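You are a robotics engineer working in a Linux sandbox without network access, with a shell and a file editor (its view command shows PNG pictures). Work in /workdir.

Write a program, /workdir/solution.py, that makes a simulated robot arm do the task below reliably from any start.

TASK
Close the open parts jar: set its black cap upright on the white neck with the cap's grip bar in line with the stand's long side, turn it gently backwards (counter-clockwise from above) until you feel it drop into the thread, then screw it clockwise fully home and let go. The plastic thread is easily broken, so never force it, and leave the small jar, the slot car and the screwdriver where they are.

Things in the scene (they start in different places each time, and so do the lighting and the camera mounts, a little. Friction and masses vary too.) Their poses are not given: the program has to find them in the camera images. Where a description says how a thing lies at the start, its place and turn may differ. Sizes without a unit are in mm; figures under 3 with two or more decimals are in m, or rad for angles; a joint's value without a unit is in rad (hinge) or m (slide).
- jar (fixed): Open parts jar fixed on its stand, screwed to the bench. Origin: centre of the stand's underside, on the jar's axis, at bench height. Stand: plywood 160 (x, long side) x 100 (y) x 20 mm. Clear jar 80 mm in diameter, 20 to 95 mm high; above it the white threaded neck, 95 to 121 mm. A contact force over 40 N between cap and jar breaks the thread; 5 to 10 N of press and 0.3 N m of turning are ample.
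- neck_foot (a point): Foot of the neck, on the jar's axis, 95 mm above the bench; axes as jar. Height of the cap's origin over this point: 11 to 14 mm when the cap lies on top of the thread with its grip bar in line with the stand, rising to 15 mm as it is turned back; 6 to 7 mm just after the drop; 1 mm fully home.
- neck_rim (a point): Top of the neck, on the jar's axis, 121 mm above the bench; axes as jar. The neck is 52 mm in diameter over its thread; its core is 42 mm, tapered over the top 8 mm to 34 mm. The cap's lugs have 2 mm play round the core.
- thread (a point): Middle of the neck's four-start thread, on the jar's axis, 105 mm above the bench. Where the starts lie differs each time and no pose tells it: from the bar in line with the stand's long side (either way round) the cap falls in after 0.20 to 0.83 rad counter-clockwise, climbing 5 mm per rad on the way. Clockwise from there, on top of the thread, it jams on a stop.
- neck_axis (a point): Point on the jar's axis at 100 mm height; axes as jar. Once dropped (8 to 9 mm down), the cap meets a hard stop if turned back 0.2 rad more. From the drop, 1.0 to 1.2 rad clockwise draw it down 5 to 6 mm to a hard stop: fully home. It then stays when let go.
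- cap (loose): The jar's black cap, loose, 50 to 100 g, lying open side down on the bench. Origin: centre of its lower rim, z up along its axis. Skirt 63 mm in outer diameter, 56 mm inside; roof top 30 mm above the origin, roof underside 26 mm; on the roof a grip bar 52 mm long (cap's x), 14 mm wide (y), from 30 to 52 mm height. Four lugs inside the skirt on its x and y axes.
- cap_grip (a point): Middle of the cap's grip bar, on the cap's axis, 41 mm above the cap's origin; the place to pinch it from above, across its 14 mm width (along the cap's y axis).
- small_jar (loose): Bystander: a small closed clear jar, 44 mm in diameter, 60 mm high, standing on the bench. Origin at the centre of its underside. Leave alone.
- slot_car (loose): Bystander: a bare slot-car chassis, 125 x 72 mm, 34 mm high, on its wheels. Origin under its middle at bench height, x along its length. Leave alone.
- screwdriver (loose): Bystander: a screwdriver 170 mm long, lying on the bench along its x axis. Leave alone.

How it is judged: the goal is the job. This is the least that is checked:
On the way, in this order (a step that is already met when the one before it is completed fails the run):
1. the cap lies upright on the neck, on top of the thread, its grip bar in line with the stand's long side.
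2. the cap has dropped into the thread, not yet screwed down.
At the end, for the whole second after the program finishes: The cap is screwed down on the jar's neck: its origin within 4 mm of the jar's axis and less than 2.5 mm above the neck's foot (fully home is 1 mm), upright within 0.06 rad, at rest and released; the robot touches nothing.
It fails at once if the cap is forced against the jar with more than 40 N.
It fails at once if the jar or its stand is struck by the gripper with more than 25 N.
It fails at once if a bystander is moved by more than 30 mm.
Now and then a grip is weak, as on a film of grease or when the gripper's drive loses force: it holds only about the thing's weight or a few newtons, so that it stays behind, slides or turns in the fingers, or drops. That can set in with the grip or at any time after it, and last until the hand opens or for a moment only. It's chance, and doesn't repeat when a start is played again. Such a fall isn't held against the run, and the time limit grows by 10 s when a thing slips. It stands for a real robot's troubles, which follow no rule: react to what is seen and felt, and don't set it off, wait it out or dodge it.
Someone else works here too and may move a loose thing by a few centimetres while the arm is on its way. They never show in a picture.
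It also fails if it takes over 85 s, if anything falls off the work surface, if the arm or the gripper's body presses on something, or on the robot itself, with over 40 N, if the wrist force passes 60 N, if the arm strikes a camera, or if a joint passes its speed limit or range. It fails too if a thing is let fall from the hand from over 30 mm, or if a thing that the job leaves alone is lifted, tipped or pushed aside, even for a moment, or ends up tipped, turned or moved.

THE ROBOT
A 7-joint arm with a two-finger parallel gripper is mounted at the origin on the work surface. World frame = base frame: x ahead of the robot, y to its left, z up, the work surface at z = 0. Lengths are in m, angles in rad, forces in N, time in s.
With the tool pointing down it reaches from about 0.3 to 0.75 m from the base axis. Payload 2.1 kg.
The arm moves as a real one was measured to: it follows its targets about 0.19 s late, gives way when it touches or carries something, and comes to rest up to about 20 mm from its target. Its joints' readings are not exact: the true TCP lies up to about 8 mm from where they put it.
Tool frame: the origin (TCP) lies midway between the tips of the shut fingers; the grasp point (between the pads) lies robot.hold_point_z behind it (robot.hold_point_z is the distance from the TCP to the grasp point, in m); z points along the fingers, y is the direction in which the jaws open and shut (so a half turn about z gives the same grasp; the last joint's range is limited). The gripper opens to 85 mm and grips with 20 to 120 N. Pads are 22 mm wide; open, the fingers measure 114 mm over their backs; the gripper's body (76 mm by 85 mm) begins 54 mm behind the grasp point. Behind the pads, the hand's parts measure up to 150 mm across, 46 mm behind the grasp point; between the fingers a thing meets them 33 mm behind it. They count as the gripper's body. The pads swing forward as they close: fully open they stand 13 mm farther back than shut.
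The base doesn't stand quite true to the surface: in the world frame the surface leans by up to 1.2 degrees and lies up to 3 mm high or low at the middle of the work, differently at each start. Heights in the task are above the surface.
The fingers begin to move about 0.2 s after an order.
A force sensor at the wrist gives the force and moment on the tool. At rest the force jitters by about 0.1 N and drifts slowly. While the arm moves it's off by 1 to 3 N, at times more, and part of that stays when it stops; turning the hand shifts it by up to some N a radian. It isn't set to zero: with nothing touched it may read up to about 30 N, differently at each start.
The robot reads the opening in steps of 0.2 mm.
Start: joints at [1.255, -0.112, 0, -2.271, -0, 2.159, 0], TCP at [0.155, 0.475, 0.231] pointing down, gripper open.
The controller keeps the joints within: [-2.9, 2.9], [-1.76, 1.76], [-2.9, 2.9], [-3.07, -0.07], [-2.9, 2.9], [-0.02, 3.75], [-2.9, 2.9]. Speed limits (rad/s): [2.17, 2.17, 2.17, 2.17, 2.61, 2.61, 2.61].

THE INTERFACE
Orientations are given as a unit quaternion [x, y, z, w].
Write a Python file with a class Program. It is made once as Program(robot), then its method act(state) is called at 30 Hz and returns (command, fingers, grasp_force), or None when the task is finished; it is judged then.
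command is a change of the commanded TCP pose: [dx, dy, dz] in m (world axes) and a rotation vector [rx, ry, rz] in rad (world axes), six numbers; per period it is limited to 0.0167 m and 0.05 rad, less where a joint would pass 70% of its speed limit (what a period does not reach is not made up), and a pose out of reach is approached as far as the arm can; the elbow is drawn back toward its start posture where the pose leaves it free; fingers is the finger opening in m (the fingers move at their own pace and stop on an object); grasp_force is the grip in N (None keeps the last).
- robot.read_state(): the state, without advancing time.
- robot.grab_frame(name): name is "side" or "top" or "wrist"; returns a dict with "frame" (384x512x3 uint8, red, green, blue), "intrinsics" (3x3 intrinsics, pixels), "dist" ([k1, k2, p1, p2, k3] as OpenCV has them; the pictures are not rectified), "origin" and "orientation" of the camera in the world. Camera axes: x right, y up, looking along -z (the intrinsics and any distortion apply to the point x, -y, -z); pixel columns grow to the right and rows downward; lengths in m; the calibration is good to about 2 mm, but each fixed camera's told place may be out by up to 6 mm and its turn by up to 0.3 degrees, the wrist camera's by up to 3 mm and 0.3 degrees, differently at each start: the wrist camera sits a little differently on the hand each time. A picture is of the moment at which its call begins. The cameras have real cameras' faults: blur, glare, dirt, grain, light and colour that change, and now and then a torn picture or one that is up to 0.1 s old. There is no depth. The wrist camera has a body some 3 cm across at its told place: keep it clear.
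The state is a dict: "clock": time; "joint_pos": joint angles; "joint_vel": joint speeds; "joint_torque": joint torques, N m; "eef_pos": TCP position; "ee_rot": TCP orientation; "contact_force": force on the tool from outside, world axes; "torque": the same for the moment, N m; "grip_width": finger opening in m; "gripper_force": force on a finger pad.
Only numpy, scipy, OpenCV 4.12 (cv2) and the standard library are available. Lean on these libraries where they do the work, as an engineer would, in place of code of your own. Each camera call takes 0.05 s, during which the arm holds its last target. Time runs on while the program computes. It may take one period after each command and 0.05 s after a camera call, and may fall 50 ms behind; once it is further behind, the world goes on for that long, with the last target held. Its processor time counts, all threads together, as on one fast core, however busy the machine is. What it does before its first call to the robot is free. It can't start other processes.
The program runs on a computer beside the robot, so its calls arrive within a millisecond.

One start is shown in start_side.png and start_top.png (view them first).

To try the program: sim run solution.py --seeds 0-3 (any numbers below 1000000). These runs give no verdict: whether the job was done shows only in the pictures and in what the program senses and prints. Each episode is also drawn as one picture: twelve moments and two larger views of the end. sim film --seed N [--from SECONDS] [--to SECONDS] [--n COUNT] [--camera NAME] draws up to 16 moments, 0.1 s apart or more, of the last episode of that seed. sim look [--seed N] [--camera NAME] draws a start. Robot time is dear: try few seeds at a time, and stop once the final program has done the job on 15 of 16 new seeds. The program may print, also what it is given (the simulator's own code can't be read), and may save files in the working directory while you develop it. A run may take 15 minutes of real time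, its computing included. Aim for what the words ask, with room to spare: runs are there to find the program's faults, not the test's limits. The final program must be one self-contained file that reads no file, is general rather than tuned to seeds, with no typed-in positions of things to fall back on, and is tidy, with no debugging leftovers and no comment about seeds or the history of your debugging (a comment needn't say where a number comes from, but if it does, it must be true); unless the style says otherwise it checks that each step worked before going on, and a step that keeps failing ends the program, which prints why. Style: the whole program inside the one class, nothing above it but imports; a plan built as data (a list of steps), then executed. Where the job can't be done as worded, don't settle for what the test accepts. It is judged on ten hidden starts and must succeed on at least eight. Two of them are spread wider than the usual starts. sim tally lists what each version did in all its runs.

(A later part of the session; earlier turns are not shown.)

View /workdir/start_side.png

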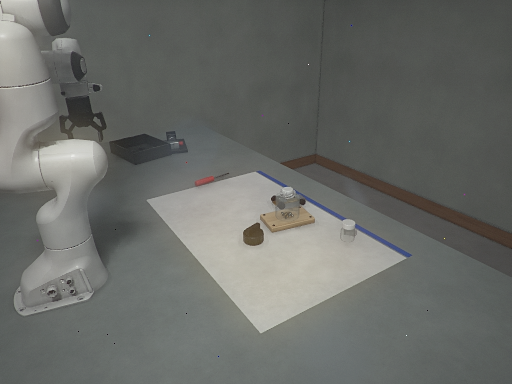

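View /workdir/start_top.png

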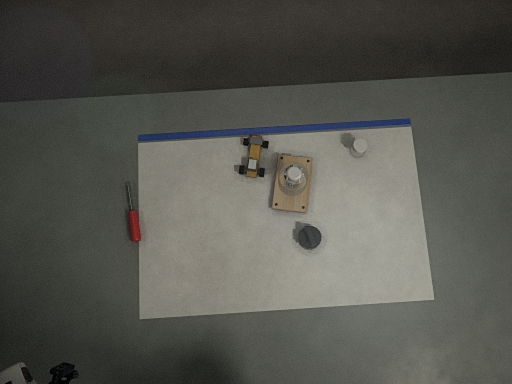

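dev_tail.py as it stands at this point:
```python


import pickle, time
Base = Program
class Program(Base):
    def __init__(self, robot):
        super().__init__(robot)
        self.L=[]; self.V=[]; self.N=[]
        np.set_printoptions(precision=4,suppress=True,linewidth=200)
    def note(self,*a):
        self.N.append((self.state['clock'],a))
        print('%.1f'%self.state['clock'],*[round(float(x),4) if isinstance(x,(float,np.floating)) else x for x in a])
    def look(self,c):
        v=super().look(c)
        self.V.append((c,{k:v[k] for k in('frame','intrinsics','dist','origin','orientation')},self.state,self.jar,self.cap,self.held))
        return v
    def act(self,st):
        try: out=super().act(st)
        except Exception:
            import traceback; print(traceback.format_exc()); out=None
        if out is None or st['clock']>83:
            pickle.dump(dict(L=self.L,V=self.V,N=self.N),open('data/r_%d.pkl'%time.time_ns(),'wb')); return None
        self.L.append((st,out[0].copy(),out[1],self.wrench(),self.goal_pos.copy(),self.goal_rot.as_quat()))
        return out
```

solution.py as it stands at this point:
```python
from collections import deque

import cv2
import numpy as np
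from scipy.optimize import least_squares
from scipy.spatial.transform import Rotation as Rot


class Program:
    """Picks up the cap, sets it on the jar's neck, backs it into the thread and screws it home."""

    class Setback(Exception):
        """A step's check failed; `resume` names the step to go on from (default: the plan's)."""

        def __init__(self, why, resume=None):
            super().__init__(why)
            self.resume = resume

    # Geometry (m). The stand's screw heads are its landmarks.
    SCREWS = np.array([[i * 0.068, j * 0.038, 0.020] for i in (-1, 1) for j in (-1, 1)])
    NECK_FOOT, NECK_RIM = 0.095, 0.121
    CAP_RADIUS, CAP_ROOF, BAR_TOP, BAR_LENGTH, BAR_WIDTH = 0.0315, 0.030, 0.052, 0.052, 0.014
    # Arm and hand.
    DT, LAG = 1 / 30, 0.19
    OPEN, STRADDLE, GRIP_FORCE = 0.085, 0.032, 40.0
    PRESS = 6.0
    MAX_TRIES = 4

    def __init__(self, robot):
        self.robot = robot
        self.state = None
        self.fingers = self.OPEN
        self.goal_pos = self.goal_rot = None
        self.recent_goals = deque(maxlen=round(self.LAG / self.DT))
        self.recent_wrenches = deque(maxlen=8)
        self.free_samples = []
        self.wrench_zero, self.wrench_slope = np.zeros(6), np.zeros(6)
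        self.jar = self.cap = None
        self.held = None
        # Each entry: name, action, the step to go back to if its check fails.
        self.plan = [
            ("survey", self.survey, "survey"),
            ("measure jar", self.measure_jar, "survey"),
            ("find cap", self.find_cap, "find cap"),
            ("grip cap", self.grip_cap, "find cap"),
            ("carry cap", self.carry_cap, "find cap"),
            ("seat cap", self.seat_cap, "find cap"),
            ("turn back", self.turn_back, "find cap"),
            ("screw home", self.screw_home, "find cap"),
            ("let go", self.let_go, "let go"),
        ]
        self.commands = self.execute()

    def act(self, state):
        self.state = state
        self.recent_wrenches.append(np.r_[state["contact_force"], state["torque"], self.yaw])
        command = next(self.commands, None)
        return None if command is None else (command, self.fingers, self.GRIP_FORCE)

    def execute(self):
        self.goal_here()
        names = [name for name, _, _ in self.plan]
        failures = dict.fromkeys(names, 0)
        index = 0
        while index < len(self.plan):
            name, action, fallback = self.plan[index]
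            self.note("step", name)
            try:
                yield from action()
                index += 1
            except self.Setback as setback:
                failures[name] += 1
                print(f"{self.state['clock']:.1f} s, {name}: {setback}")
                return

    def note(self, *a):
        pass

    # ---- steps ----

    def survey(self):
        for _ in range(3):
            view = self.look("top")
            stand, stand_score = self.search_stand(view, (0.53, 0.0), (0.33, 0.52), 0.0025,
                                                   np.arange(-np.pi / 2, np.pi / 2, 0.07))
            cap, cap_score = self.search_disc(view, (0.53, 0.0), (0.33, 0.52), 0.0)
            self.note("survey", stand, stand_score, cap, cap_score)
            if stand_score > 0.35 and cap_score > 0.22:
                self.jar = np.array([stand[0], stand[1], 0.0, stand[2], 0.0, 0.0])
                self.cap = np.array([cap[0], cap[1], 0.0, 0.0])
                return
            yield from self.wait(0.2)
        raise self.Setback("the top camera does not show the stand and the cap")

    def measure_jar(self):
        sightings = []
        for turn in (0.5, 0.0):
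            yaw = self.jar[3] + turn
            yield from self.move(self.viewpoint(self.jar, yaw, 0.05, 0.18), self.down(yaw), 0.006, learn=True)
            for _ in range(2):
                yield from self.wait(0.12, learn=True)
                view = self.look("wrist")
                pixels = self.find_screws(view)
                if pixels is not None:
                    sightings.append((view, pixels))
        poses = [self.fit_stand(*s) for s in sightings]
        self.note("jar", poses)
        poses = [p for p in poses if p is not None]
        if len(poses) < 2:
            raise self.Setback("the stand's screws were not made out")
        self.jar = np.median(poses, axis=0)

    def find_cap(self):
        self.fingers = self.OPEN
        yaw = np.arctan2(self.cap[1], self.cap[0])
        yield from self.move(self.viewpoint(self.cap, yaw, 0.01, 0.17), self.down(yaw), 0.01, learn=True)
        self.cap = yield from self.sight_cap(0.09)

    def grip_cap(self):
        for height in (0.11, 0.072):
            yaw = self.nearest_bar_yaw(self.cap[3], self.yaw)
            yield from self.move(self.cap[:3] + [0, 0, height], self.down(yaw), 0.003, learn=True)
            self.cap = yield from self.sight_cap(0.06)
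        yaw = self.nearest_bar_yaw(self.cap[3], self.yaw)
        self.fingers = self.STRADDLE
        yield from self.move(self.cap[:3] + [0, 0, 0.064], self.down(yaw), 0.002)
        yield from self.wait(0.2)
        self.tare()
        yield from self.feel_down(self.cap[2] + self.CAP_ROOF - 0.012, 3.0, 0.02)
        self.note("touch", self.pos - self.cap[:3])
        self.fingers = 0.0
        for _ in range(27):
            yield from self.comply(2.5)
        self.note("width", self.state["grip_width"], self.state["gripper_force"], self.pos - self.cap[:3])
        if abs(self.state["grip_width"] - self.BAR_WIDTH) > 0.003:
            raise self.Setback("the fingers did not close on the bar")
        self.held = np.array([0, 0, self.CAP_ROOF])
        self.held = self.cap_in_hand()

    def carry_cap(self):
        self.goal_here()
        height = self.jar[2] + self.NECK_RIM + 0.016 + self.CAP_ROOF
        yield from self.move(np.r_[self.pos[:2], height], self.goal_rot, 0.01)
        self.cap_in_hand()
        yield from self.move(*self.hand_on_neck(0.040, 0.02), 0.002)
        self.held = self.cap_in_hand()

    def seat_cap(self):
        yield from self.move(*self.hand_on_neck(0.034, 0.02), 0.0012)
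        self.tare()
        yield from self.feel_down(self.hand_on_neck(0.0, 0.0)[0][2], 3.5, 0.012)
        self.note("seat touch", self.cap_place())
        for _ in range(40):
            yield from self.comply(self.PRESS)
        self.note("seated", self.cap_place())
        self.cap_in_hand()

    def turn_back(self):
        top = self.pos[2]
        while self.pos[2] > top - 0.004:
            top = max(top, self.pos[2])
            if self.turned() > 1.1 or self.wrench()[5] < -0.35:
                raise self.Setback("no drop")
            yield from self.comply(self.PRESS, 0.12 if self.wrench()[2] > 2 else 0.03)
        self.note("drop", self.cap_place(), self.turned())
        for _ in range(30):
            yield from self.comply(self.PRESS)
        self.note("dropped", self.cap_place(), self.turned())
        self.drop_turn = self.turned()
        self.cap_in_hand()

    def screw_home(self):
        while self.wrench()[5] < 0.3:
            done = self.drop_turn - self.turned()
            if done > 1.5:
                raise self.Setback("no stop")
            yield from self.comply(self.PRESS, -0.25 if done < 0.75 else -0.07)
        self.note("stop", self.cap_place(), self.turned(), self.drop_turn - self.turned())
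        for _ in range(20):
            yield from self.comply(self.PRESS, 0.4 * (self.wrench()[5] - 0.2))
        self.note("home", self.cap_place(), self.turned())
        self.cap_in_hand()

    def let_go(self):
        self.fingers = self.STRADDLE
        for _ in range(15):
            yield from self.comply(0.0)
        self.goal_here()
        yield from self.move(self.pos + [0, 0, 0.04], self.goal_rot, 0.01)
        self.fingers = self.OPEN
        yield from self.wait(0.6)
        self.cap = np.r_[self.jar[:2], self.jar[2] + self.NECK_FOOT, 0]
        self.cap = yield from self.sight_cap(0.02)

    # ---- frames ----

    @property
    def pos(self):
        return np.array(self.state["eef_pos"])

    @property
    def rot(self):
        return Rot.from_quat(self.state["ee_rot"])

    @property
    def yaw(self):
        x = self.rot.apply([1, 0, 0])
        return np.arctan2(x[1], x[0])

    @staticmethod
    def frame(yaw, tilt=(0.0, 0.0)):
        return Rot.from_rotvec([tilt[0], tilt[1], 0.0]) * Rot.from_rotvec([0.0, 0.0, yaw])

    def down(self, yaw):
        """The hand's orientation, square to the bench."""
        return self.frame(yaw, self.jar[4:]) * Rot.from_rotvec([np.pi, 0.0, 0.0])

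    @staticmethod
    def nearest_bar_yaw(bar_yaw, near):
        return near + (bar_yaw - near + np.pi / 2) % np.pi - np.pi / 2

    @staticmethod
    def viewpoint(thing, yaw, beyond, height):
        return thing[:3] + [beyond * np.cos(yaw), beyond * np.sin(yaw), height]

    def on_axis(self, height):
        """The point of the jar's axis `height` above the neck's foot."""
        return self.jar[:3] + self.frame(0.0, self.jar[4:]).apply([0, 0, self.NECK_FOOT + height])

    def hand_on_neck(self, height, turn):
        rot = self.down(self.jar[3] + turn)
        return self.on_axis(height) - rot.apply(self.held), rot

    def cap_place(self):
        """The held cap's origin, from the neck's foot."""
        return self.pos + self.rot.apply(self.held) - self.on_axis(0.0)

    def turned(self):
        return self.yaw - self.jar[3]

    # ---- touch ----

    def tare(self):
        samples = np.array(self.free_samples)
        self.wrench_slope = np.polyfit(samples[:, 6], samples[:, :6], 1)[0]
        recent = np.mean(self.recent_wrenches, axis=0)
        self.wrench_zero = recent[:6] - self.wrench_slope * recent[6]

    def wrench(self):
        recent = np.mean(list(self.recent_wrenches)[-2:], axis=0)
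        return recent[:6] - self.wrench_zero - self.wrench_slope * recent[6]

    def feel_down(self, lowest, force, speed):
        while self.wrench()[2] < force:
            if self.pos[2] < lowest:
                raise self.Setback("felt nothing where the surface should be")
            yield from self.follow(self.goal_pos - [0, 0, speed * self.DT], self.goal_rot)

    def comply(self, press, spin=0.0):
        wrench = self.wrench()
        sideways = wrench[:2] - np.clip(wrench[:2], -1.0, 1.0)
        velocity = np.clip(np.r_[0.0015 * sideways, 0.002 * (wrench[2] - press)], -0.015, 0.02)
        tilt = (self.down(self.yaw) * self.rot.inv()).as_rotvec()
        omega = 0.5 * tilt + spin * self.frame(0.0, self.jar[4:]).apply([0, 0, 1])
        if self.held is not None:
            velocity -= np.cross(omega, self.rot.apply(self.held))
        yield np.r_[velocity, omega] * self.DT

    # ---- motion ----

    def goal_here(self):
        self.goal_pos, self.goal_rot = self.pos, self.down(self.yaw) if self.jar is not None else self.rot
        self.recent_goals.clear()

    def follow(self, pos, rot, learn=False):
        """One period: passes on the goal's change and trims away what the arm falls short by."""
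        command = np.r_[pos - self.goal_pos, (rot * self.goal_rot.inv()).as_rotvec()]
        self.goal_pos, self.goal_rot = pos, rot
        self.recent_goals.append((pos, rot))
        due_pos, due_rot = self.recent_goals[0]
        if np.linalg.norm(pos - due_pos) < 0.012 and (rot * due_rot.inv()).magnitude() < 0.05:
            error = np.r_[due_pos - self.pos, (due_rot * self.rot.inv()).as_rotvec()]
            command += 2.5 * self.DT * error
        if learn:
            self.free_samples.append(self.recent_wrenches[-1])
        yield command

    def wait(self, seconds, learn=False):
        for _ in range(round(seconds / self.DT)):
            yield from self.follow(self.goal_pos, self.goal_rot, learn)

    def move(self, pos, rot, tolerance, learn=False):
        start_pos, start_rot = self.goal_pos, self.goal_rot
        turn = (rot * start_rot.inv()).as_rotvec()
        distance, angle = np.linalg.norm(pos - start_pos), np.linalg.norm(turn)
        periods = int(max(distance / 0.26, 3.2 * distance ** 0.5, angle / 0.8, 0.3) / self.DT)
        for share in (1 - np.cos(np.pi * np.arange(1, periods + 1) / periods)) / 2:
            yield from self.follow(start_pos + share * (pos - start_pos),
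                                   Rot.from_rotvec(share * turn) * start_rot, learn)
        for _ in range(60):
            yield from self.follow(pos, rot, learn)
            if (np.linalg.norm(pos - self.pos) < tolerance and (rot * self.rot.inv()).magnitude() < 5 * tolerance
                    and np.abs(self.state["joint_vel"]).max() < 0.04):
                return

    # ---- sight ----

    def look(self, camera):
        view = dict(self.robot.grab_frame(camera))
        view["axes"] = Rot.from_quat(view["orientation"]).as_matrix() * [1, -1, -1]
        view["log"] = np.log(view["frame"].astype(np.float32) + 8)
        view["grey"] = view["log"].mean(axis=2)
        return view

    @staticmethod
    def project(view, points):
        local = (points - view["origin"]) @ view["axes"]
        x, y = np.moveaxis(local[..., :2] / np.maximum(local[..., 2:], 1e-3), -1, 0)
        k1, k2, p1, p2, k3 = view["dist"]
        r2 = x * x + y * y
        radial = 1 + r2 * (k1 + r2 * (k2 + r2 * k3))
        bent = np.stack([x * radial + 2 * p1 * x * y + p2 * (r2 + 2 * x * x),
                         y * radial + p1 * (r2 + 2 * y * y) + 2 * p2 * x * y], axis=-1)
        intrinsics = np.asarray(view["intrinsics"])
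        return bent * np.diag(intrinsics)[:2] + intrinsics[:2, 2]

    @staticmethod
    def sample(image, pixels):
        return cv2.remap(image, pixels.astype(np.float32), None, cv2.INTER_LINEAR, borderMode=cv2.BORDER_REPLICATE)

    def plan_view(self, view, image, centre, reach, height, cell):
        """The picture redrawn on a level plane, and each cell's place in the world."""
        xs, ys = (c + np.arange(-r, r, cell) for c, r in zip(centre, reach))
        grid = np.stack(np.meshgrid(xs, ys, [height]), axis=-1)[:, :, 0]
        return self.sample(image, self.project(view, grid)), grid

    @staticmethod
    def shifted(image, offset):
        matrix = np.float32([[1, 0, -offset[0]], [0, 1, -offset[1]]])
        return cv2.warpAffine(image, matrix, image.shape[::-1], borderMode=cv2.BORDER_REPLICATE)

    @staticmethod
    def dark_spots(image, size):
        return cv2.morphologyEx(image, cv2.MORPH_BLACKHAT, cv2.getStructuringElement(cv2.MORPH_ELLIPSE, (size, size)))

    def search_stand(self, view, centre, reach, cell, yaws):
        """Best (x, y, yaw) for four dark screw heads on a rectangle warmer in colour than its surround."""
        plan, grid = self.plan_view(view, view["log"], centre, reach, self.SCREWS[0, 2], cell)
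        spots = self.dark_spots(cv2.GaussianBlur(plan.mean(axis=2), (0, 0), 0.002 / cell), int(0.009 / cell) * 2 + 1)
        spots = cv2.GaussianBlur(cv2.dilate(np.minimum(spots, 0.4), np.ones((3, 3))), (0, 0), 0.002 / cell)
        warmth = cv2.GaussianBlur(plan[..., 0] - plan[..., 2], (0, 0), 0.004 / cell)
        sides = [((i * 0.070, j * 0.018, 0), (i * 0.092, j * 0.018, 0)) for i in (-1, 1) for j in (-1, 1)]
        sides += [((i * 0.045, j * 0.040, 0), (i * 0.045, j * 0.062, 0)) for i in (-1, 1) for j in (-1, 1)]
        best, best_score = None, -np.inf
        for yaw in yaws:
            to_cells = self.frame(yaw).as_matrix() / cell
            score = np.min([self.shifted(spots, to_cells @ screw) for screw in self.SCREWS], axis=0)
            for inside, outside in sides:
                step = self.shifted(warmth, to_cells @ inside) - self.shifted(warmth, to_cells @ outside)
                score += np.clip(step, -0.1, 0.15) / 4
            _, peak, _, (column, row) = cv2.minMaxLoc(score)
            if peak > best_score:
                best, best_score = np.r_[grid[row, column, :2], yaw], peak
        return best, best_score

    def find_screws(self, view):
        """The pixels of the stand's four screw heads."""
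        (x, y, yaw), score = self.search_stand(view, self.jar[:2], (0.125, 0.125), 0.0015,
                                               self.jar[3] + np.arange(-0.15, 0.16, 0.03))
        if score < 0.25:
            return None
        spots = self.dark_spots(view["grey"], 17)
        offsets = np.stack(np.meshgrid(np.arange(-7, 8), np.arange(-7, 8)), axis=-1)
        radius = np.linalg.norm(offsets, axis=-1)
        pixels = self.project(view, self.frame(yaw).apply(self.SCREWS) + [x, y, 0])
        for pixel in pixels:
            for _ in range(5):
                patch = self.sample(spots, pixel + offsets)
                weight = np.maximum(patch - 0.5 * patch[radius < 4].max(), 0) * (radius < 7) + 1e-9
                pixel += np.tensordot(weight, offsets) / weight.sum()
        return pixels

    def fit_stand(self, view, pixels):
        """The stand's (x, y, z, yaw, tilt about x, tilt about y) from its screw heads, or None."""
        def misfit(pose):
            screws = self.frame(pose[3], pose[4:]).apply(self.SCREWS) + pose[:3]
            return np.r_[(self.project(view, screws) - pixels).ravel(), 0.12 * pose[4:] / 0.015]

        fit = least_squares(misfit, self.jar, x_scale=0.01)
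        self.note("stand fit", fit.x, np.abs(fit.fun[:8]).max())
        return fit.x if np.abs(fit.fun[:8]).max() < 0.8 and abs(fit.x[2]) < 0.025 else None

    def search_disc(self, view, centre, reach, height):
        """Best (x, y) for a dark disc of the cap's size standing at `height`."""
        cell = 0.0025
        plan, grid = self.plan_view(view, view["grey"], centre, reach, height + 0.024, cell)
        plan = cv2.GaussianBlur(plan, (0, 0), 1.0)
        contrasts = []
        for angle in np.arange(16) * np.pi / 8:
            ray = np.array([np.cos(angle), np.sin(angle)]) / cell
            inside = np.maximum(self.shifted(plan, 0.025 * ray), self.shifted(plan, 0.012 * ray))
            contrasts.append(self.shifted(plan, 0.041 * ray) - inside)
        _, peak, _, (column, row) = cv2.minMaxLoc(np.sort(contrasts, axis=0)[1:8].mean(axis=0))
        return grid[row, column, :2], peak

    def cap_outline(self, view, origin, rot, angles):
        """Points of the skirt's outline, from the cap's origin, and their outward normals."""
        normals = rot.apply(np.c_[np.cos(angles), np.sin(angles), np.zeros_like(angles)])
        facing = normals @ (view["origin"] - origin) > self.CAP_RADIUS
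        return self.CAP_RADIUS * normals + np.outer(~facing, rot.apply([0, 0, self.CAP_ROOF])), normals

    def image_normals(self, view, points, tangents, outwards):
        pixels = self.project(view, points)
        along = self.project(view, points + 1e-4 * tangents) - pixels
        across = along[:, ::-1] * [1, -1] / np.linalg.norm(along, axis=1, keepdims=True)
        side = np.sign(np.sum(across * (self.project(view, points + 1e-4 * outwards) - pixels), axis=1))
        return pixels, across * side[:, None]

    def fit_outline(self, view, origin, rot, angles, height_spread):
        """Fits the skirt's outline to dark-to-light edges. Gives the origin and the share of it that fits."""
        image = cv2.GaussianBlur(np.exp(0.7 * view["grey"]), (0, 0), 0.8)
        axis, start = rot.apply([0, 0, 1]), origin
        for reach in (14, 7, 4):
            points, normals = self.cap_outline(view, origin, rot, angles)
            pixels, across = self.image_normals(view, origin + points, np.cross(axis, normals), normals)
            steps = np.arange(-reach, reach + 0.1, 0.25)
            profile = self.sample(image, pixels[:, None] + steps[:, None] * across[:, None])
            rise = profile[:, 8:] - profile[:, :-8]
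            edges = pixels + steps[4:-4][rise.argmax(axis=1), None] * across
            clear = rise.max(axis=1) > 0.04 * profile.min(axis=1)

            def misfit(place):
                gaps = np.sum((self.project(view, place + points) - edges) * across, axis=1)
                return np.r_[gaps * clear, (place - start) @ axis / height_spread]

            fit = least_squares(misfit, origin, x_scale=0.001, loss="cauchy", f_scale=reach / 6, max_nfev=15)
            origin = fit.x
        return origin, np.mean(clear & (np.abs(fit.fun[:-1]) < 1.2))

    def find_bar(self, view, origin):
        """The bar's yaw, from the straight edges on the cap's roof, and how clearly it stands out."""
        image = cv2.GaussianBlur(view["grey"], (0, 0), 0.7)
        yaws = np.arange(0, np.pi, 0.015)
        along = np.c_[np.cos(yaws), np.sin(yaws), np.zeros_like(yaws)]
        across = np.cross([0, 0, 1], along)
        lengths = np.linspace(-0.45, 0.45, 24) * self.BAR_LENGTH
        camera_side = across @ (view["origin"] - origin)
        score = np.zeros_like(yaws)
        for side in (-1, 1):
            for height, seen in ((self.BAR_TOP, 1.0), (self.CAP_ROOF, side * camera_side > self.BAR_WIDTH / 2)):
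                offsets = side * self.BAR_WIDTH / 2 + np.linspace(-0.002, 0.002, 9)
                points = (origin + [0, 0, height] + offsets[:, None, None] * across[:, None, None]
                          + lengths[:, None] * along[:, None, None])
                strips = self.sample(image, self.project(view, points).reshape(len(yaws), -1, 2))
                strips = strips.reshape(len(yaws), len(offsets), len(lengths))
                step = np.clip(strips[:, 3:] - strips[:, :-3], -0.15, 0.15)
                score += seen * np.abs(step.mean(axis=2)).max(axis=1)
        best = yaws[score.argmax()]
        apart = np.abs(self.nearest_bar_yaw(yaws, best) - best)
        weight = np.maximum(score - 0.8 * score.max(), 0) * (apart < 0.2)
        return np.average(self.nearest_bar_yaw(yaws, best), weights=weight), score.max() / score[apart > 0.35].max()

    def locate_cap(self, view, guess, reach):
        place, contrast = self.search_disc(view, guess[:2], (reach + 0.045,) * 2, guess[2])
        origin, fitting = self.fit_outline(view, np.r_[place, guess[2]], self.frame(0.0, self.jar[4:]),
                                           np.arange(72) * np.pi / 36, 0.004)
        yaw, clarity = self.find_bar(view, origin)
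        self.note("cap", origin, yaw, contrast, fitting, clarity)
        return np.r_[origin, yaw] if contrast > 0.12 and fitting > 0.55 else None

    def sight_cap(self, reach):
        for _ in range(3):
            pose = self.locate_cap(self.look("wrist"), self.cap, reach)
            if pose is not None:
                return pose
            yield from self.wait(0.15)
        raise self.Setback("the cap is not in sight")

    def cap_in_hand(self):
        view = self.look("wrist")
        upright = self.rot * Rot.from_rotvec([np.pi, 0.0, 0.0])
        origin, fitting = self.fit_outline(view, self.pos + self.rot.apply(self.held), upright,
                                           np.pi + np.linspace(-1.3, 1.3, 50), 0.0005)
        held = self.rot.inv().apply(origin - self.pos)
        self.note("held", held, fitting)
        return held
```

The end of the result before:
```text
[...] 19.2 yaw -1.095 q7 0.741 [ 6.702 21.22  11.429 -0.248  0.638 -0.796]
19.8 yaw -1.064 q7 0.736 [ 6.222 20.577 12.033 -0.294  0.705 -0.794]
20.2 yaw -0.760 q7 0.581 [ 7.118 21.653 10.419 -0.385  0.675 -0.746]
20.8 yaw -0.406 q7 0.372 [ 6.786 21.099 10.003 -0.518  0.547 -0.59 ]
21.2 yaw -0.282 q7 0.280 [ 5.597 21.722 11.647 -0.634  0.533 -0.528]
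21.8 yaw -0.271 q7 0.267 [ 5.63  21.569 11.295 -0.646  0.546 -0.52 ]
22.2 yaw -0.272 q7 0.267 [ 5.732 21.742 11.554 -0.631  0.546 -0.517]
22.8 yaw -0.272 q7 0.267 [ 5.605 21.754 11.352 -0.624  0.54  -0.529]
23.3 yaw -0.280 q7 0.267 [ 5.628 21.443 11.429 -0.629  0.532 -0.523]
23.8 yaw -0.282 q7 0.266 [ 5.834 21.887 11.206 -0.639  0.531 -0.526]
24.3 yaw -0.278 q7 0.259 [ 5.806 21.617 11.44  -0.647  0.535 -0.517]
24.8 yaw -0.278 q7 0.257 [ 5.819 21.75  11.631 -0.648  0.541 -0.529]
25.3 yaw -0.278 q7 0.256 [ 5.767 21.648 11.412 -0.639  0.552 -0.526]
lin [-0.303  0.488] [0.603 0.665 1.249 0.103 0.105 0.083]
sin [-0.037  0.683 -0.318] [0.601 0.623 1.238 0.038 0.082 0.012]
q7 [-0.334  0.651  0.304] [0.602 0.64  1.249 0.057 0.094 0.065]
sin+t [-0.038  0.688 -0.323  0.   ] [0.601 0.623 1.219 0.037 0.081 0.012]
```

```bash
cd /workdir; cp solution.py v1.py; cat > edit1.py <<'E'
s=open('v1.py').read()
sight=s[s.index("    # ---- sight ----"):]
head='''from collections import deque

import cv2
import numpy as np
from scipy.optimize import least_squares
from scipy.spatial.transform import Rotation as Rot


class Program:
    """Picks up the cap, sets it on the jar's neck, backs it into the thread and screws it home.

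    Steps are generators that yield one command per period. Units are m, rad, N and s.
    The jar's pose is (x, y, z, yaw, tilt about x, tilt about y); the loose cap's is (x, y, z, yaw).
    """

    class Setback(Exception):
        """A step's check failed. `resume` names the step to go on from, if not the plan's."""

        def __init__(self, why, resume=None):
            super().__init__(why)
            self.resume = resume

    # The things. The four screw heads on the stand serve as its landmarks.
    SCREWS = np.array([[i * 0.068, j * 0.038, 0.020] for i in (-1, 1) for j in (-1, 1)])
    JAR_RADIUS, NECK_FOOT, NECK_RIM = 0.040, 0.095, 0.121
    CAP_RADIUS, CAP_ROOF = 0.0312, 0.030
    BAR_TOP, BAR_LENGTH, BAR_WIDTH = 0.052, 0.052, 0.014
    # The part of the bench that the top camera searches: middle and half-sizes.
    BENCH = (0.53, 0.0), (0.33, 0.52)
    # The arm and the hand.
    DT, LAG, REACH = 1 / 30, 0.19, 0.74
    OPEN, STRADDLE, GRIP_FORCE = 0.085, 0.032, 40.0
    CLEAR_HEIGHT = 0.175
    # What the thread is given, and what counts as a bump in free motion.
    PRESS, STOP_TORQUE, BUMP_FORCE = 6.0, 0.28, 14.0
    MAX_TRIES = 4

    def __init__(self, robot):
        self.robot = robot
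        self.state = self.park = None
        self.fingers = self.OPEN
        self.goal_pos = self.goal_rot = None
        self.recent_goals = deque(maxlen=round(self.LAG / self.DT))
        self.recent_states = deque(maxlen=8)
        self.free_states = []       # readings taken with nothing touched
        self.bias = None            # the force sensor's offset as a function of the hand's yaw
        self.jar = self.cap = None
        self.held = None            # the gripped cap's origin in the tool frame
        self.firm_width = None      # the finger opening of a sound grip
        self.pickup = None          # the hand's pose where it took the cap
        self.summit = None          # once seated: the cap's greatest height on top of the thread
        self.entry = None           # once in the thread: the cap's turn and height after the drop
        # Name, action, and the step to go back to when the action's check fails.
        self.plan = [
            ("survey", self.survey, "survey"),
            ("measure jar", self.measure_jar, "measure jar"),
            ("find cap", self.find_cap, "find cap"),
            ("grip cap", self.grip_cap, "find cap"),
            ("lift cap", self.lift_cap, "find cap"),
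            ("carry cap", self.carry_cap, "find cap"),
            ("seat cap", self.seat_cap, "find cap"),
            ("turn back", self.turn_back, "turn back"),
            ("screw home", self.screw_home, "screw home"),
            ("let go", self.let_go, "find cap"),
        ]
        self.commands = self.execute()

    def act(self, state):
        self.state = state
        self.recent_states.append(state)
        command = next(self.commands, None)
        return None if command is None else (command, self.fingers, self.GRIP_FORCE)

    def execute(self):
        """Works through the plan. A step may return the name of a later step to skip to."""
        self.park = self.goal_pos, self.goal_rot = self.pos, self.rot
        names = [name for name, _, _ in self.plan]
        failures = dict.fromkeys(names, 0)
        index = 0
        while index < len(self.plan):
            name, action, fallback = self.plan[index]
            self.note("step", name)
            try:
                skip_to = yield from action()
                index = names.index(skip_to) if skip_to else index + 1
            except self.Setback as setback:
                print(f"{self.state['clock']:.1f} s, {name}: {setback}")
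                failures[name] += 1
                if failures[name] == self.MAX_TRIES:
                    print(f"Giving up: '{name}' has failed {self.MAX_TRIES} times.")
                    return
                index = names.index(setback.resume or fallback)
        print(f"{self.state['clock']:.1f} s: the cap is screwed home.")

    def note(self, *a):
        pass

    # ---- the steps ----

    def survey(self):
        """Finds the stand and the cap roughly, with the top camera."""
        yield from self.wait(0.1, learn=True)
        view = self.look("top")
        stand, likeness = self.search_stand(view, *self.BENCH, 0.0025, np.arange(-np.pi / 2, np.pi / 2, 0.07))
        self.note("survey", stand, likeness)
        if likeness < 0.35:
            raise self.Setback("the top camera does not show the stand")
        self.jar = np.r_[stand[:2], 0.0, self.half_turn_near(stand[2], self.bearing(stand)), 0.0, 0.0]
        self.cap = self.spot_cap(view)

    def measure_jar(self):
        """Measures the stand's pose with the wrist camera, from two sides or more."""
        yield from self.clear_hand()
        poses = []
        for turn, beyond in ((0.4, 0.05), (-0.4, 0.05), (0.0, 0.07), (0.0, 0.03)):
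            yield from self.hover(self.jar, self.jar[3] + turn, beyond)
            for _ in range(2):
                yield from self.wait(0.12, learn=True)
                pose = self.locate_stand(self.look("wrist"))
                if pose is not None:
                    poses.append(pose)
            agreed = [p for p in poses if np.abs(p - np.median(poses, axis=0))[:3].max() < 0.004]
            if len(agreed) >= 3:
                self.jar = np.mean(agreed, axis=0)
                self.note("jar", self.jar, np.ptp(agreed, axis=0))
                self.tare()
                return
        raise self.Setback("the stand's screws were not made out")

    def find_cap(self):
        """Looks for the cap where it should be, then on the neck, then all over the bench."""
        yield from self.clear_hand()
        for guess in (self.cap, np.r_[self.on_axis(0.008), 0.0], None):
            if guess is None:
                yield from self.move(*self.park)
                guess = self.spot_cap(self.look("top"))
            yield from self.hover(guess, self.bearing(guess), 0.02)
            pose = yield from self.sight_cap(guess, 0.02 if self.over_neck(guess) else 0.11)
            if pose is not None:
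                self.cap = pose
                return
        raise self.Setback("no upright cap is to be seen")

    def grip_cap(self):
        """Straddles the bar, feels for the roof with the fingertips and closes on the bar."""
        on_neck = self.over_neck(self.cap)
        yaw = self.jar[3] + 0.1 if on_neck else self.bearing(self.cap)
        for _ in range(4):
            yaw = self.half_turn_near(self.cap[3], yaw)
            if not on_neck and self.room_beside_jar(self.cap, yaw) < 0.0:
                raise self.Setback("the cap lies too close to the jar for the hand")
            if abs(yaw - self.yaw) > 0.3:
                yield from self.move(self.cap[:3] + [0, 0, 0.125], self.down(yaw), None, learn=True)
            yield from self.move(self.cap[:3] + [0, 0, 0.075], self.down(yaw), 0.005, learn=True)
            aim, seen = self.cap, (yield from self.sight_cap(self.cap, 0.06))
            if seen is None:
                raise self.Setback("the cap has gone from under the hand")
            self.cap = seen
            if np.linalg.norm(seen[:2] - aim[:2]) < 0.007 and abs(self.half_turn_near(seen[3], yaw) - yaw) < 0.15:
                break
        else:
            raise self.Setback("the cap does not stay in one place")
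        self.fingers = self.STRADDLE
        yaw = self.half_turn_near(self.cap[3], yaw)
        yield from self.move(self.cap[:3] + [0, 0, 0.066], self.down(yaw), 0.003)
        yield from self.wait(0.2)
        self.tare()
        yield from self.feel_down(self.cap[2] + self.CAP_ROOF - 0.012, 0.02)
        self.note("touch", self.pos - self.cap[:3])
        if self.pos[2] > self.cap[2] + self.BAR_TOP - 0.008:
            raise self.Setback("a finger came down on top of the bar")
        yield from self.close_on_bar()
        self.pickup = self.pos, self.down(self.yaw)
        if not on_neck:
            self.summit = self.entry = None
        if self.summit is not None:
            return "turn back" if self.entry is None else "screw home"

    def lift_cap(self):
        self.summit = self.entry = None
        self.goal_here()
        height = self.jar[2] + self.NECK_RIM + self.CAP_ROOF + 0.020
        yield from self.move(np.r_[self.pos[:2], height], self.goal_rot, 0.012)
        if self.refresh_held() > 0.004 or not self.grip_firm():
            raise self.Setback("the cap is slipping in the fingers")

    def carry_cap(self):
        yield from self.move(*self.hand_over_neck(0.044), 0.004)
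        if self.refresh_held() > 0.004:
            print(f"{self.state['clock']:.1f} s: the cap has shifted in the fingers; allowing for it.")
        yield from self.move(*self.hand_over_neck(0.036), 0.002)

    def seat_cap(self):
        """Lowers the cap, its bar in line with the stand, until it rests on top of the thread."""
        yield from self.wait(0.15)
        self.tare()
        yield from self.feel_down(self.hand_over_neck(0.0)[0][2], 0.013)
        self.note("seat touch", self.cap_place())
        yield from self.press_to_rest(self.PRESS)
        if self.height() < 0.024:
            self.summit = self.height()
            yield from self.secure_grip()
            yield from self.press_to_rest(self.PRESS)
        self.note("seated", self.cap_place(), self.turned())
        if not 0.006 < self.height() < 0.0185:
            self.summit = None
            raise self.Setback(f"the cap rests {1e3 * self.height():.0f} mm up, not on the thread", "measure jar")
        self.summit = self.height()

    def turn_back(self):
        """Turns the cap counter-clockwise under a light press until it drops into the thread."""
        yield from self.secure_grip()
        while self.height() > self.summit - 0.005:
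            self.summit = max(self.summit, self.height())
            yield from self.watch_grip(1)
            if self.turned() > 1.05 or self.wrench()[5] < -self.STOP_TORQUE:
                yield from self.relax()
                raise self.Setback("the cap has not dropped into the thread", "lift cap")
            yield from self.comply(self.PRESS, 0.12 if self.wrench()[2] > 2.0 else 0.03)
        yield from self.press_to_rest(self.PRESS)
        self.refresh_held()
        self.note("dropped", self.cap_place(), self.turned(), self.summit - self.height())
        if self.height() > self.summit - 0.005:
            raise self.Setback("the fingers slid down the bar; the cap has not dropped")
        self.entry = self.turned(), self.height()

    def screw_home(self):
        """Turns the cap clockwise, slowly toward the end, until it meets the stop."""
        yield from self.secure_grip()
        entry_turn, entry_height = self.entry
        while self.wrench()[5] < self.STOP_TORQUE:
            yield from self.watch_grip(-1)
            wound = entry_turn - self.turned()
            if wound > 1.5:
                raise self.Setback("the cap turns without meeting the stop", "find cap")
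            yield from self.comply(self.PRESS, -0.22 if wound < 0.8 and self.wrench()[5] < 0.17 else -0.08)
        self.note("stop", self.cap_place(), self.turned(), entry_turn - self.turned(), entry_height - self.height())
        wound, sunk = entry_turn - self.turned(), entry_height - self.height()
        yield from self.relax()
        if wound < 0.9 or sunk < 0.0035:
            for _ in range(20):
                yield from self.comply(self.PRESS, 0.12 * (self.turned() < entry_turn - 0.03))
            raise self.Setback(f"the cap stopped short, after {wound:.2f} rad and {1e3 * sunk:.1f} mm")

    def let_go(self):
        """Releases the cap, draws back and checks that the cap has stayed as it was left."""
        left = self.cap = np.r_[self.pos + self.rot.apply(self.held), self.yaw]
        yield from self.open_fingers()
        yield from self.move(self.pos + [0, 0, 0.05], self.goal_rot, None)
        self.fingers = self.OPEN
        yield from self.wait(0.7)
        seen = yield from self.sight_cap(left, 0.02)
        if seen is None:
            raise self.Setback("the cap is not to be seen on the neck")
        self.note("final", seen[:3] - left[:3], self.half_turn_near(seen[3], left[3]) - left[3])
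        if np.linalg.norm(seen[:2] - left[:2]) > 0.006 or abs(self.half_turn_near(seen[3], left[3]) - left[3]) > 0.2:
            raise self.Setback("the cap has not stayed as it was left")

    # ---- the grip ----

    def grip_firm(self):
        return (abs(self.state["grip_width"] - self.firm_width) < 0.0011
                and self.state["gripper_force"] > 0.5 * self.GRIP_FORCE)

    def check_not_dropped(self):
        """If the fingers have shut on nothing, the cap is taken to be somewhere below the hand."""
        if self.held is not None and self.state["grip_width"] < 0.5 * self.BAR_WIDTH:
            self.held = None
            self.cap = np.r_[self.on_axis(0.012) if self.over_neck(self.pos) else np.r_[self.pos[:2], 0.0], 0.0]
            raise self.Setback("the cap has slipped out of the fingers", "find cap")

    def close_on_bar(self):
        """Closes the fingers, their tips on the roof, and checks the grip by feel and by sight."""
        self.fingers = 0.0
        for _ in range(22):
            yield from self.comply(2.5)
        self.firm_width = self.state["grip_width"]
        self.note("width", self.firm_width, self.state["gripper_force"])
        if abs(self.firm_width - self.BAR_WIDTH) > 0.0025 or not self.grip_firm():
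            raise self.Setback("the fingers have no firm hold of the bar", "find cap")
        self.held = np.array([0.0, 0.0, self.CAP_ROOF])
        self.refresh_held()
        if np.linalg.norm(self.held[:2]) > 0.009:
            self.held = None
            raise self.Setback("the bar is gripped off its middle", "find cap")

    def open_fingers(self):
        self.fingers, self.held = self.STRADDLE, None
        for _ in range(14):
            yield from self.comply(1.0)
        self.goal_here()

    def secure_grip(self):
        """With the cap on the neck: takes a fresh grip if the present one has given way."""
        self.check_not_dropped()
        self.cap = np.r_[self.pos + self.rot.apply(self.held), self.yaw]
        self.refresh_held()
        if self.firm_width is not None and self.grip_firm() and self.held[2] < self.CAP_ROOF + 0.006:
            return
        yield from self.open_fingers()
        yield from self.press_to_rest(3.0)
        yield from self.close_on_bar()

    def watch_grip(self, direction):
        """While turning: if the bar prises the fingers apart, turns the hand back into line with it."""
        self.check_not_dropped()
        if self.grip_firm():
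            return
        for _ in range(20):
            prised = self.state["grip_width"] > self.firm_width + 0.0006
            yield from self.comply(3.0, -0.2 * direction * prised)
        raise self.Setback("the grip has given way")

    def clear_hand(self):
        """Sets the cap down if it is still held, and raises the open hand clear of everything."""
        self.goal_here()
        if self.held is not None and self.summit is None:
            pos, rot = self.pickup
            if np.linalg.norm(pos[:2] - self.pos[:2]) > 0.02:
                yield from self.move(np.r_[self.pos[:2], self.CLEAR_HEIGHT], self.goal_rot, None)
                yield from self.move(np.r_[pos[:2], self.CLEAR_HEIGHT], rot, None)
            yield from self.move(pos + [0, 0, self.held[2] - self.CAP_ROOF + 0.015], rot, 0.01)
            yield from self.feel_down(pos[2] - 0.015, 0.02)
        if self.fingers < self.STRADDLE:
            yield from self.open_fingers()
        height = self.CLEAR_HEIGHT + 0.02 * self.over_neck(self.pos)
        if self.pos[2] < height - 0.01:
            yield from self.move(np.r_[self.pos[:2], height], self.goal_rot, None, guard=False)
        self.fingers = self.OPEN

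    # ---- poses ----

    @property
    def pos(self):
        return np.array(self.state["eef_pos"])

    @property
    def rot(self):
        return Rot.from_quat(self.state["ee_rot"])

    @property
    def yaw(self):
        return self.yaw_of(self.state)

    def yaw_of(self, state):
        base = state["joint_pos"][0]
        yaw = self.bearing(Rot.from_quat(state["ee_rot"]).apply([1, 0, 0]))
        return base + (yaw - base + np.pi) % (2 * np.pi) - np.pi

    @staticmethod
    def bearing(point):
        return np.arctan2(point[1], point[0])

    @staticmethod
    def half_turn_near(yaw, near):
        """`yaw`, give or take half turns, as close to `near` as it comes."""
        return near + (yaw - near + np.pi / 2) % np.pi - np.pi / 2

    @staticmethod
    def frame(yaw, tilt=(0.0, 0.0)):
        return Rot.from_rotvec([tilt[0], tilt[1], 0.0]) * Rot.from_rotvec([0.0, 0.0, yaw])

    def down(self, yaw):
        """The hand's orientation when it points squarely at the bench."""
        return self.frame(yaw, self.jar[4:]) * Rot.from_rotvec([np.pi, 0.0, 0.0])

    def on_axis(self, height):
        """The point of the jar's axis that lies `height` above the neck's foot."""
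        return self.jar[:3] + self.frame(0.0, self.jar[4:]).apply([0, 0, self.NECK_FOOT + height])

    def over_neck(self, point):
        return np.linalg.norm(point[:2] - self.jar[:2]) < 0.02

    def room_beside_jar(self, point, yaw):
        """The gap between the jar and the fingers' linkage when the hand is down at `point`."""
        offset = self.frame(-yaw).apply(np.r_[self.jar[:2] - point[:2], 0.0])[:2]
        return np.linalg.norm(np.maximum(np.abs(offset) - [0.022, 0.070], 0.0)) - self.JAR_RADIUS

    def hand_over_neck(self, height):
        """The hand's pose that holds the cap on the jar's axis, in line with the stand."""
        rot = self.down(self.jar[3] + 0.02)  # a hair away from the stop on top of the thread
        return self.on_axis(height) - rot.apply(self.held), rot

    def cap_place(self):
        return self.pos + self.rot.apply(self.held) - self.on_axis(0.0)

    def height(self):
        """The height of the held cap's origin above the neck's foot."""
        return (self.pos + self.rot.apply(self.held) - self.on_axis(0.0))[2]

    def turned(self):
        """How far the held cap is turned counter-clockwise from the stand's long side."""
        return self.yaw - self.jar[3]

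    # ---- touch ----

    def readings(self, states):
        """The terms that the force sensor's offset depends on, and what it read, for each state."""
        yaws = np.array([self.yaw_of(state) for state in states])
        return (np.c_[np.ones_like(yaws), np.sin(yaws), np.cos(yaws)],
                np.array([np.r_[state["contact_force"], state["torque"]] for state in states]))

    def tare(self):
        """Fits how the sensor's offset turns with the hand, and zeroes it on the latest readings."""
        terms, read = self.readings(self.free_states)
        normal, moments = terms.T @ terms / len(terms), terms.T @ read / len(terms)
        self.bias = np.hstack([np.linalg.solve(normal + np.diag([0, ridge, ridge]), moments[:, part])
                               for ridge, part in ((1e-2, slice(0, 3)), (1e-5, slice(3, 6)))])
        terms, read = self.readings(self.recent_states)
        self.bias[0] += (read - terms @ self.bias).mean(axis=0)

    def wrench(self):
        """The force and moment on the tool from what it touches."""
        terms, read = self.readings(list(self.recent_states)[-2:])
        return (read - terms @ self.bias).mean(axis=0)

    def feel_down(self, lowest, speed):
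        """Lowers the hand until it feels something."""
        while self.wrench()[2] < 3.2:
            self.check_not_dropped()
            if self.goal_pos[2] < lowest:
                raise self.Setback("nothing was felt where a surface should be")
            yield from self.follow(self.goal_pos - [0, 0, speed * self.DT], self.goal_rot)

    def comply(self, press, spin=0.0):
        """One period of pressing down, giving way sideways and spinning about the cap's axis."""
        wrench = self.wrench()
        sideways = wrench[:2] - np.clip(wrench[:2], -1.0, 1.0)
        velocity = np.clip(np.r_[0.0015 * sideways, 0.002 * (wrench[2] - press)], -0.015, 0.02)
        lean = (self.down(self.yaw) * self.rot.inv()).as_rotvec()
        omega = 0.5 * lean + spin * self.frame(0.0, self.jar[4:]).apply([0, 0, 1])
        if self.held is not None:
            velocity -= np.cross(omega, self.rot.apply(self.held))
        yield np.r_[velocity, omega] * self.DT

    def press_to_rest(self, press):
        """Presses down until the hand has stopped sinking."""
        heights = deque(maxlen=12)
        for _ in range(120):
            self.check_not_dropped()
            yield from self.comply(press)
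            heights.append(self.pos[2])
            if len(heights) == heights.maxlen and np.ptp(heights) < 0.0004 and self.wrench()[2] > 0.65 * press:
                return
        raise self.Setback("the hand finds no support", "find cap")

    def relax(self):
        """Unwinds the torque and most of the press that the arm has built up."""
        for _ in range(20):
            yield from self.comply(2.5, np.clip(0.3 * self.wrench()[5], -0.1, 0.1))

    # ---- free motion ----

    def goal_here(self):
        self.goal_pos, self.goal_rot = self.pos, self.down(self.yaw)
        self.recent_goals.clear()

    def follow(self, pos, rot, learn=False):
        """One period: passes on the goal's change and, when slow, trims away what the arm falls short by."""
        command = np.r_[pos - self.goal_pos, (rot * self.goal_rot.inv()).as_rotvec()]
        self.goal_pos, self.goal_rot = pos, rot
        self.recent_goals.append((pos, rot))
        due_pos, due_rot = self.recent_goals[0]
        if np.linalg.norm(pos - due_pos) < 0.012 and (rot * due_rot.inv()).magnitude() < 0.05:
            command += 2.5 * self.DT * np.r_[due_pos - self.pos, (due_rot * self.rot.inv()).as_rotvec()]
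        if learn:
            self.free_states.append(self.state)
        yield command

    def wait(self, seconds, learn=False):
        for _ in range(round(seconds / self.DT)):
            yield from self.follow(self.goal_pos, self.goal_rot, learn)

    def still(self):
        before = self.recent_states[-4]
        return (np.linalg.norm(self.pos - before["eef_pos"]) < 0.0008
                and (self.rot * Rot.from_quat(before["ee_rot"]).inv()).magnitude() < 0.003)

    def move(self, pos, rot, tolerance=0.012, learn=False, guard=True):
        """Moves in a straight line, then settles to within `tolerance` (None: does not wait)."""
        start_pos, start_rot = self.goal_pos, self.goal_rot
        turn = (rot * start_rot.inv()).as_rotvec()
        distance, angle = np.linalg.norm(pos - start_pos), np.linalg.norm(turn)
        periods = int(max(distance / 0.26, 3.2 * distance ** 0.5, angle / 0.8, 0.3) / self.DT)
        for period in range(1, periods + (1 if tolerance is None else 60)):
            share = (1 - np.cos(np.pi * min(period / periods, 1.0))) / 2
            yield from self.follow(start_pos + share * (pos - start_pos),
                                   Rot.from_rotvec(share * turn) * start_rot, learn)
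            self.check_not_dropped()
            if guard and self.bias is not None and np.linalg.norm(self.wrench()[:3]) > self.BUMP_FORCE:
                yield from self.back_off()
                raise self.Setback("the hand has bumped into something")
            if (period > periods + 3 and self.still() and np.linalg.norm(pos - self.pos) < tolerance
                    and (rot * self.rot.inv()).magnitude() < 5 * tolerance):
                return

    def back_off(self):
        """Gives way to whatever the hand has run into."""
        yield np.r_[np.clip(self.pos - self.goal_pos, -0.009, 0.009), np.zeros(3)]
        for _ in range(20):
            yield np.r_[np.clip(0.004 * self.wrench()[:3], -0.08, 0.08) * self.DT, np.zeros(3)]
        self.goal_here()

    def hover(self, thing, yaw, beyond):
        """Brings the wrist camera over a thing, the fingers `beyond` it and out of the way."""
        place = thing[:2] + beyond * np.array([np.cos(yaw), np.sin(yaw)])
        place *= min(1.0, self.REACH / np.linalg.norm(place))
        height = max(self.CLEAR_HEIGHT, thing[2] + 0.09)
        yield from self.move(np.r_[place, height], self.down(yaw), learn=True)

'''
a=sight.index("    def find_screws"); b=sight.index("    def search_disc")
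sight=sight[:a]+'''    def locate_stand(self, view):
        """The jar's pose from the stand's four screw heads in a wrist picture, or None."""
        (x, y, yaw), likeness = self.search_stand(view, self.jar[:2], (0.125, 0.125), 0.0015,
                                                  self.jar[3] + np.arange(-0.15, 0.16, 0.03))
        spots = self.dark_spots(view["grey"], 17)
        offsets = np.stack(np.meshgrid(np.arange(-7, 8), np.arange(-7, 8)), axis=-1)
        radius = np.linalg.norm(offsets, axis=-1)
        pixels = self.project(view, self.frame(yaw).apply(self.SCREWS) + [x, y, 0])
        for pixel in pixels:
            for _ in range(5):
                patch = self.sample(spots, pixel + offsets)
                weight = np.maximum(patch - 0.5 * patch[radius < 4].max(), 0) * (radius < 7) + 1e-9
                pixel += np.tensordot(weight, offsets) / weight.sum()

        def misfit(pose):
            screws = self.frame(pose[3], pose[4:]).apply(self.SCREWS) + pose[:3]
            return np.r_[(self.project(view, screws) - pixels).ravel(), 8 * pose[4:]]  # the tilt is slight

        fit = least_squares(misfit, [x, y, 0, yaw, 0, 0], x_scale=0.01)
        self.note("stand fit", fit.x, np.abs(fit.fun[:8]).max(), likeness)
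        return fit.x if likeness > 0.25 and np.abs(fit.fun).max() < 0.7 and abs(fit.x[2]) < 0.025 else None

'''+sight[b:]
sight=sight.replace('''                return np.r_[gaps * clear, (place - start) @ axis / height_spread]

            fit = least_squares(misfit, origin, x_scale=0.001, loss="cauchy", f_scale=reach / 6, max_nfev=15)
            origin = fit.x
        return origin, np.mean(clear & (np.abs(fit.fun[:-1]) < 1.2))''','''                bounded = reach / 4 * np.arctan(gaps / (reach / 4))
                return np.r_[bounded * clear, (place - start) @ axis / height_spread]

            fit = least_squares(misfit, origin, x_scale=0.001, max_nfev=15)
            origin = fit.x
        return origin, np.mean(clear & (np.abs(fit.fun[:-1]) < 0.9))''')
a=sight.index("    def locate_cap")
sight=sight[:a]+'''    def spot_cap(self, view):
        """The cap's rough place in a picture from the top camera."""
        place, contrast = self.search_disc(view, *self.BENCH, 0.0)
        self.note("spot", place, contrast)
        if contrast < 0.15:
            raise self.Setback("the top camera does not show the cap")
        return np.r_[place, 0.0, 0.0]

    def locate_cap(self, view, guess, reach):
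        """The pose of the upright cap within `reach` of `guess` in a wrist picture, or None."""
        place, contrast = self.search_disc(view, guess[:2], (reach + 0.045,) * 2, guess[2])
        origin, fitting = self.fit_outline(view, np.r_[place, guess[2]], self.frame(0.0, self.jar[4:]),
                                           np.arange(72) * np.pi / 36, 0.003)
        yaw, clarity = self.find_bar(view, origin)
        self.note("cap", origin, yaw, contrast, fitting, clarity)
        upright = contrast > 0.12 and fitting > 0.55 and clarity > 1.3 and abs(origin[2] - guess[2]) < 0.025
        return np.r_[origin, yaw] if upright else None

    def sight_cap(self, guess, reach):
        """The cap's pose once two wrist pictures agree on it, or None."""
        previous = None
        for _ in range(4):
            pose = self.locate_cap(self.look("wrist"), guess, reach)
            if pose is not None:
                if previous is not None and np.linalg.norm(pose[:2] - previous[:2]) < 0.002:
                    return pose
                previous = pose
            yield from self.wait(0.07)
        return None

    def refresh_held(self):
        """Measures where the cap sits in the fingers. Gives how far it has shifted since last time."""
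        upright = self.rot * Rot.from_rotvec([np.pi, 0.0, 0.0])
        found = []
        for _ in range(3):
            origin, fitting = self.fit_outline(self.look("wrist"), self.pos + self.rot.apply(self.held), upright,
                                               np.pi + np.linspace(-1.6, 1.6, 60), 0.004)
            self.note("held", self.rot.inv().apply(origin - self.pos), fitting)
            if fitting > 0.55:
                found.append(self.rot.inv().apply(origin - self.pos))
                if np.linalg.norm(found[-1] - self.held) < 0.0015:
                    found = found[-1:]
                    break
        if not found:
            raise self.Setback("the cap is not seen to sit upright in the fingers", "find cap")
        before, self.held = self.held, np.median(found, axis=0)
        return np.linalg.norm(self.held - before)
'''
open('solution.py','w').write(head+sight)
E
python3 edit1.py
sed -i 's/out\[1\],self.wrench(),/out[1],self.wrench() if self.bias is not None else np.zeros(6),/' dev_tail.py
cat > t2.py <<'E'
import pickle,glob,numpy as np,time,sys
from solution import *
np.set_printoptions(precision=4,suppress=True,linewidth=200)
class R:
    def grab_frame(s,n): return s.v
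r=R();p=Program(r);p.note=lambda *a:print(*[round(float(x),3) if isinstance(x,(float,np.floating)) else x for x in a])
d=pickle.load(open(sorted(glob.glob('data/r_*'))[int(sys.argv[1])],'rb'))
for c,v,st,jar,cap,held in d['V']:
    r.v=v;p.state=st;p.jar=jar
    if c=='top' or jar[2]==0: continue
    print('%.1f'%st['clock'],end=' ')
    if st['grip_width']<.02:
        p.held=np.array([0,0,.03]); view=p.look('')
        o,f=p.fit_outline(view,p.pos+p.rot.apply(p.held),p.rot*Rot.from_rotvec([np.pi,0,0]),np.pi+np.linspace(-1.6,1.6,60),.004);print('held',p.rot.inv().apply(o-p.pos),f)
    else: p.locate_cap(p.look(''),cap,.06)
E
python3 t2.py 0
```

```text
8.9 
Traceback (most recent call last):
  File "/workdir/t2.py", line 15, in <module>
    else: p.locate_cap(p.look(''),cap,.06)
          ~~~~~~~~~~~~^^^^^^^^^^^^^^^^^^^^
  File "/workdir/solution.py", line 677, in locate_cap
    yaw, clarity = self.find_bar(view, origin)
                   ~~~~~~~~~~~~~^^^^^^^^^^^^^^
  File "/workdir/solution.py", line 660, in find_bar
    apart = np.abs(self.nearest_bar_yaw(yaws, best) - best)
                   ^^^^^^^^^^^^^^^^^^^^
AttributeError: 'Program' object has no attribute 'nearest_bar_yaw'
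```

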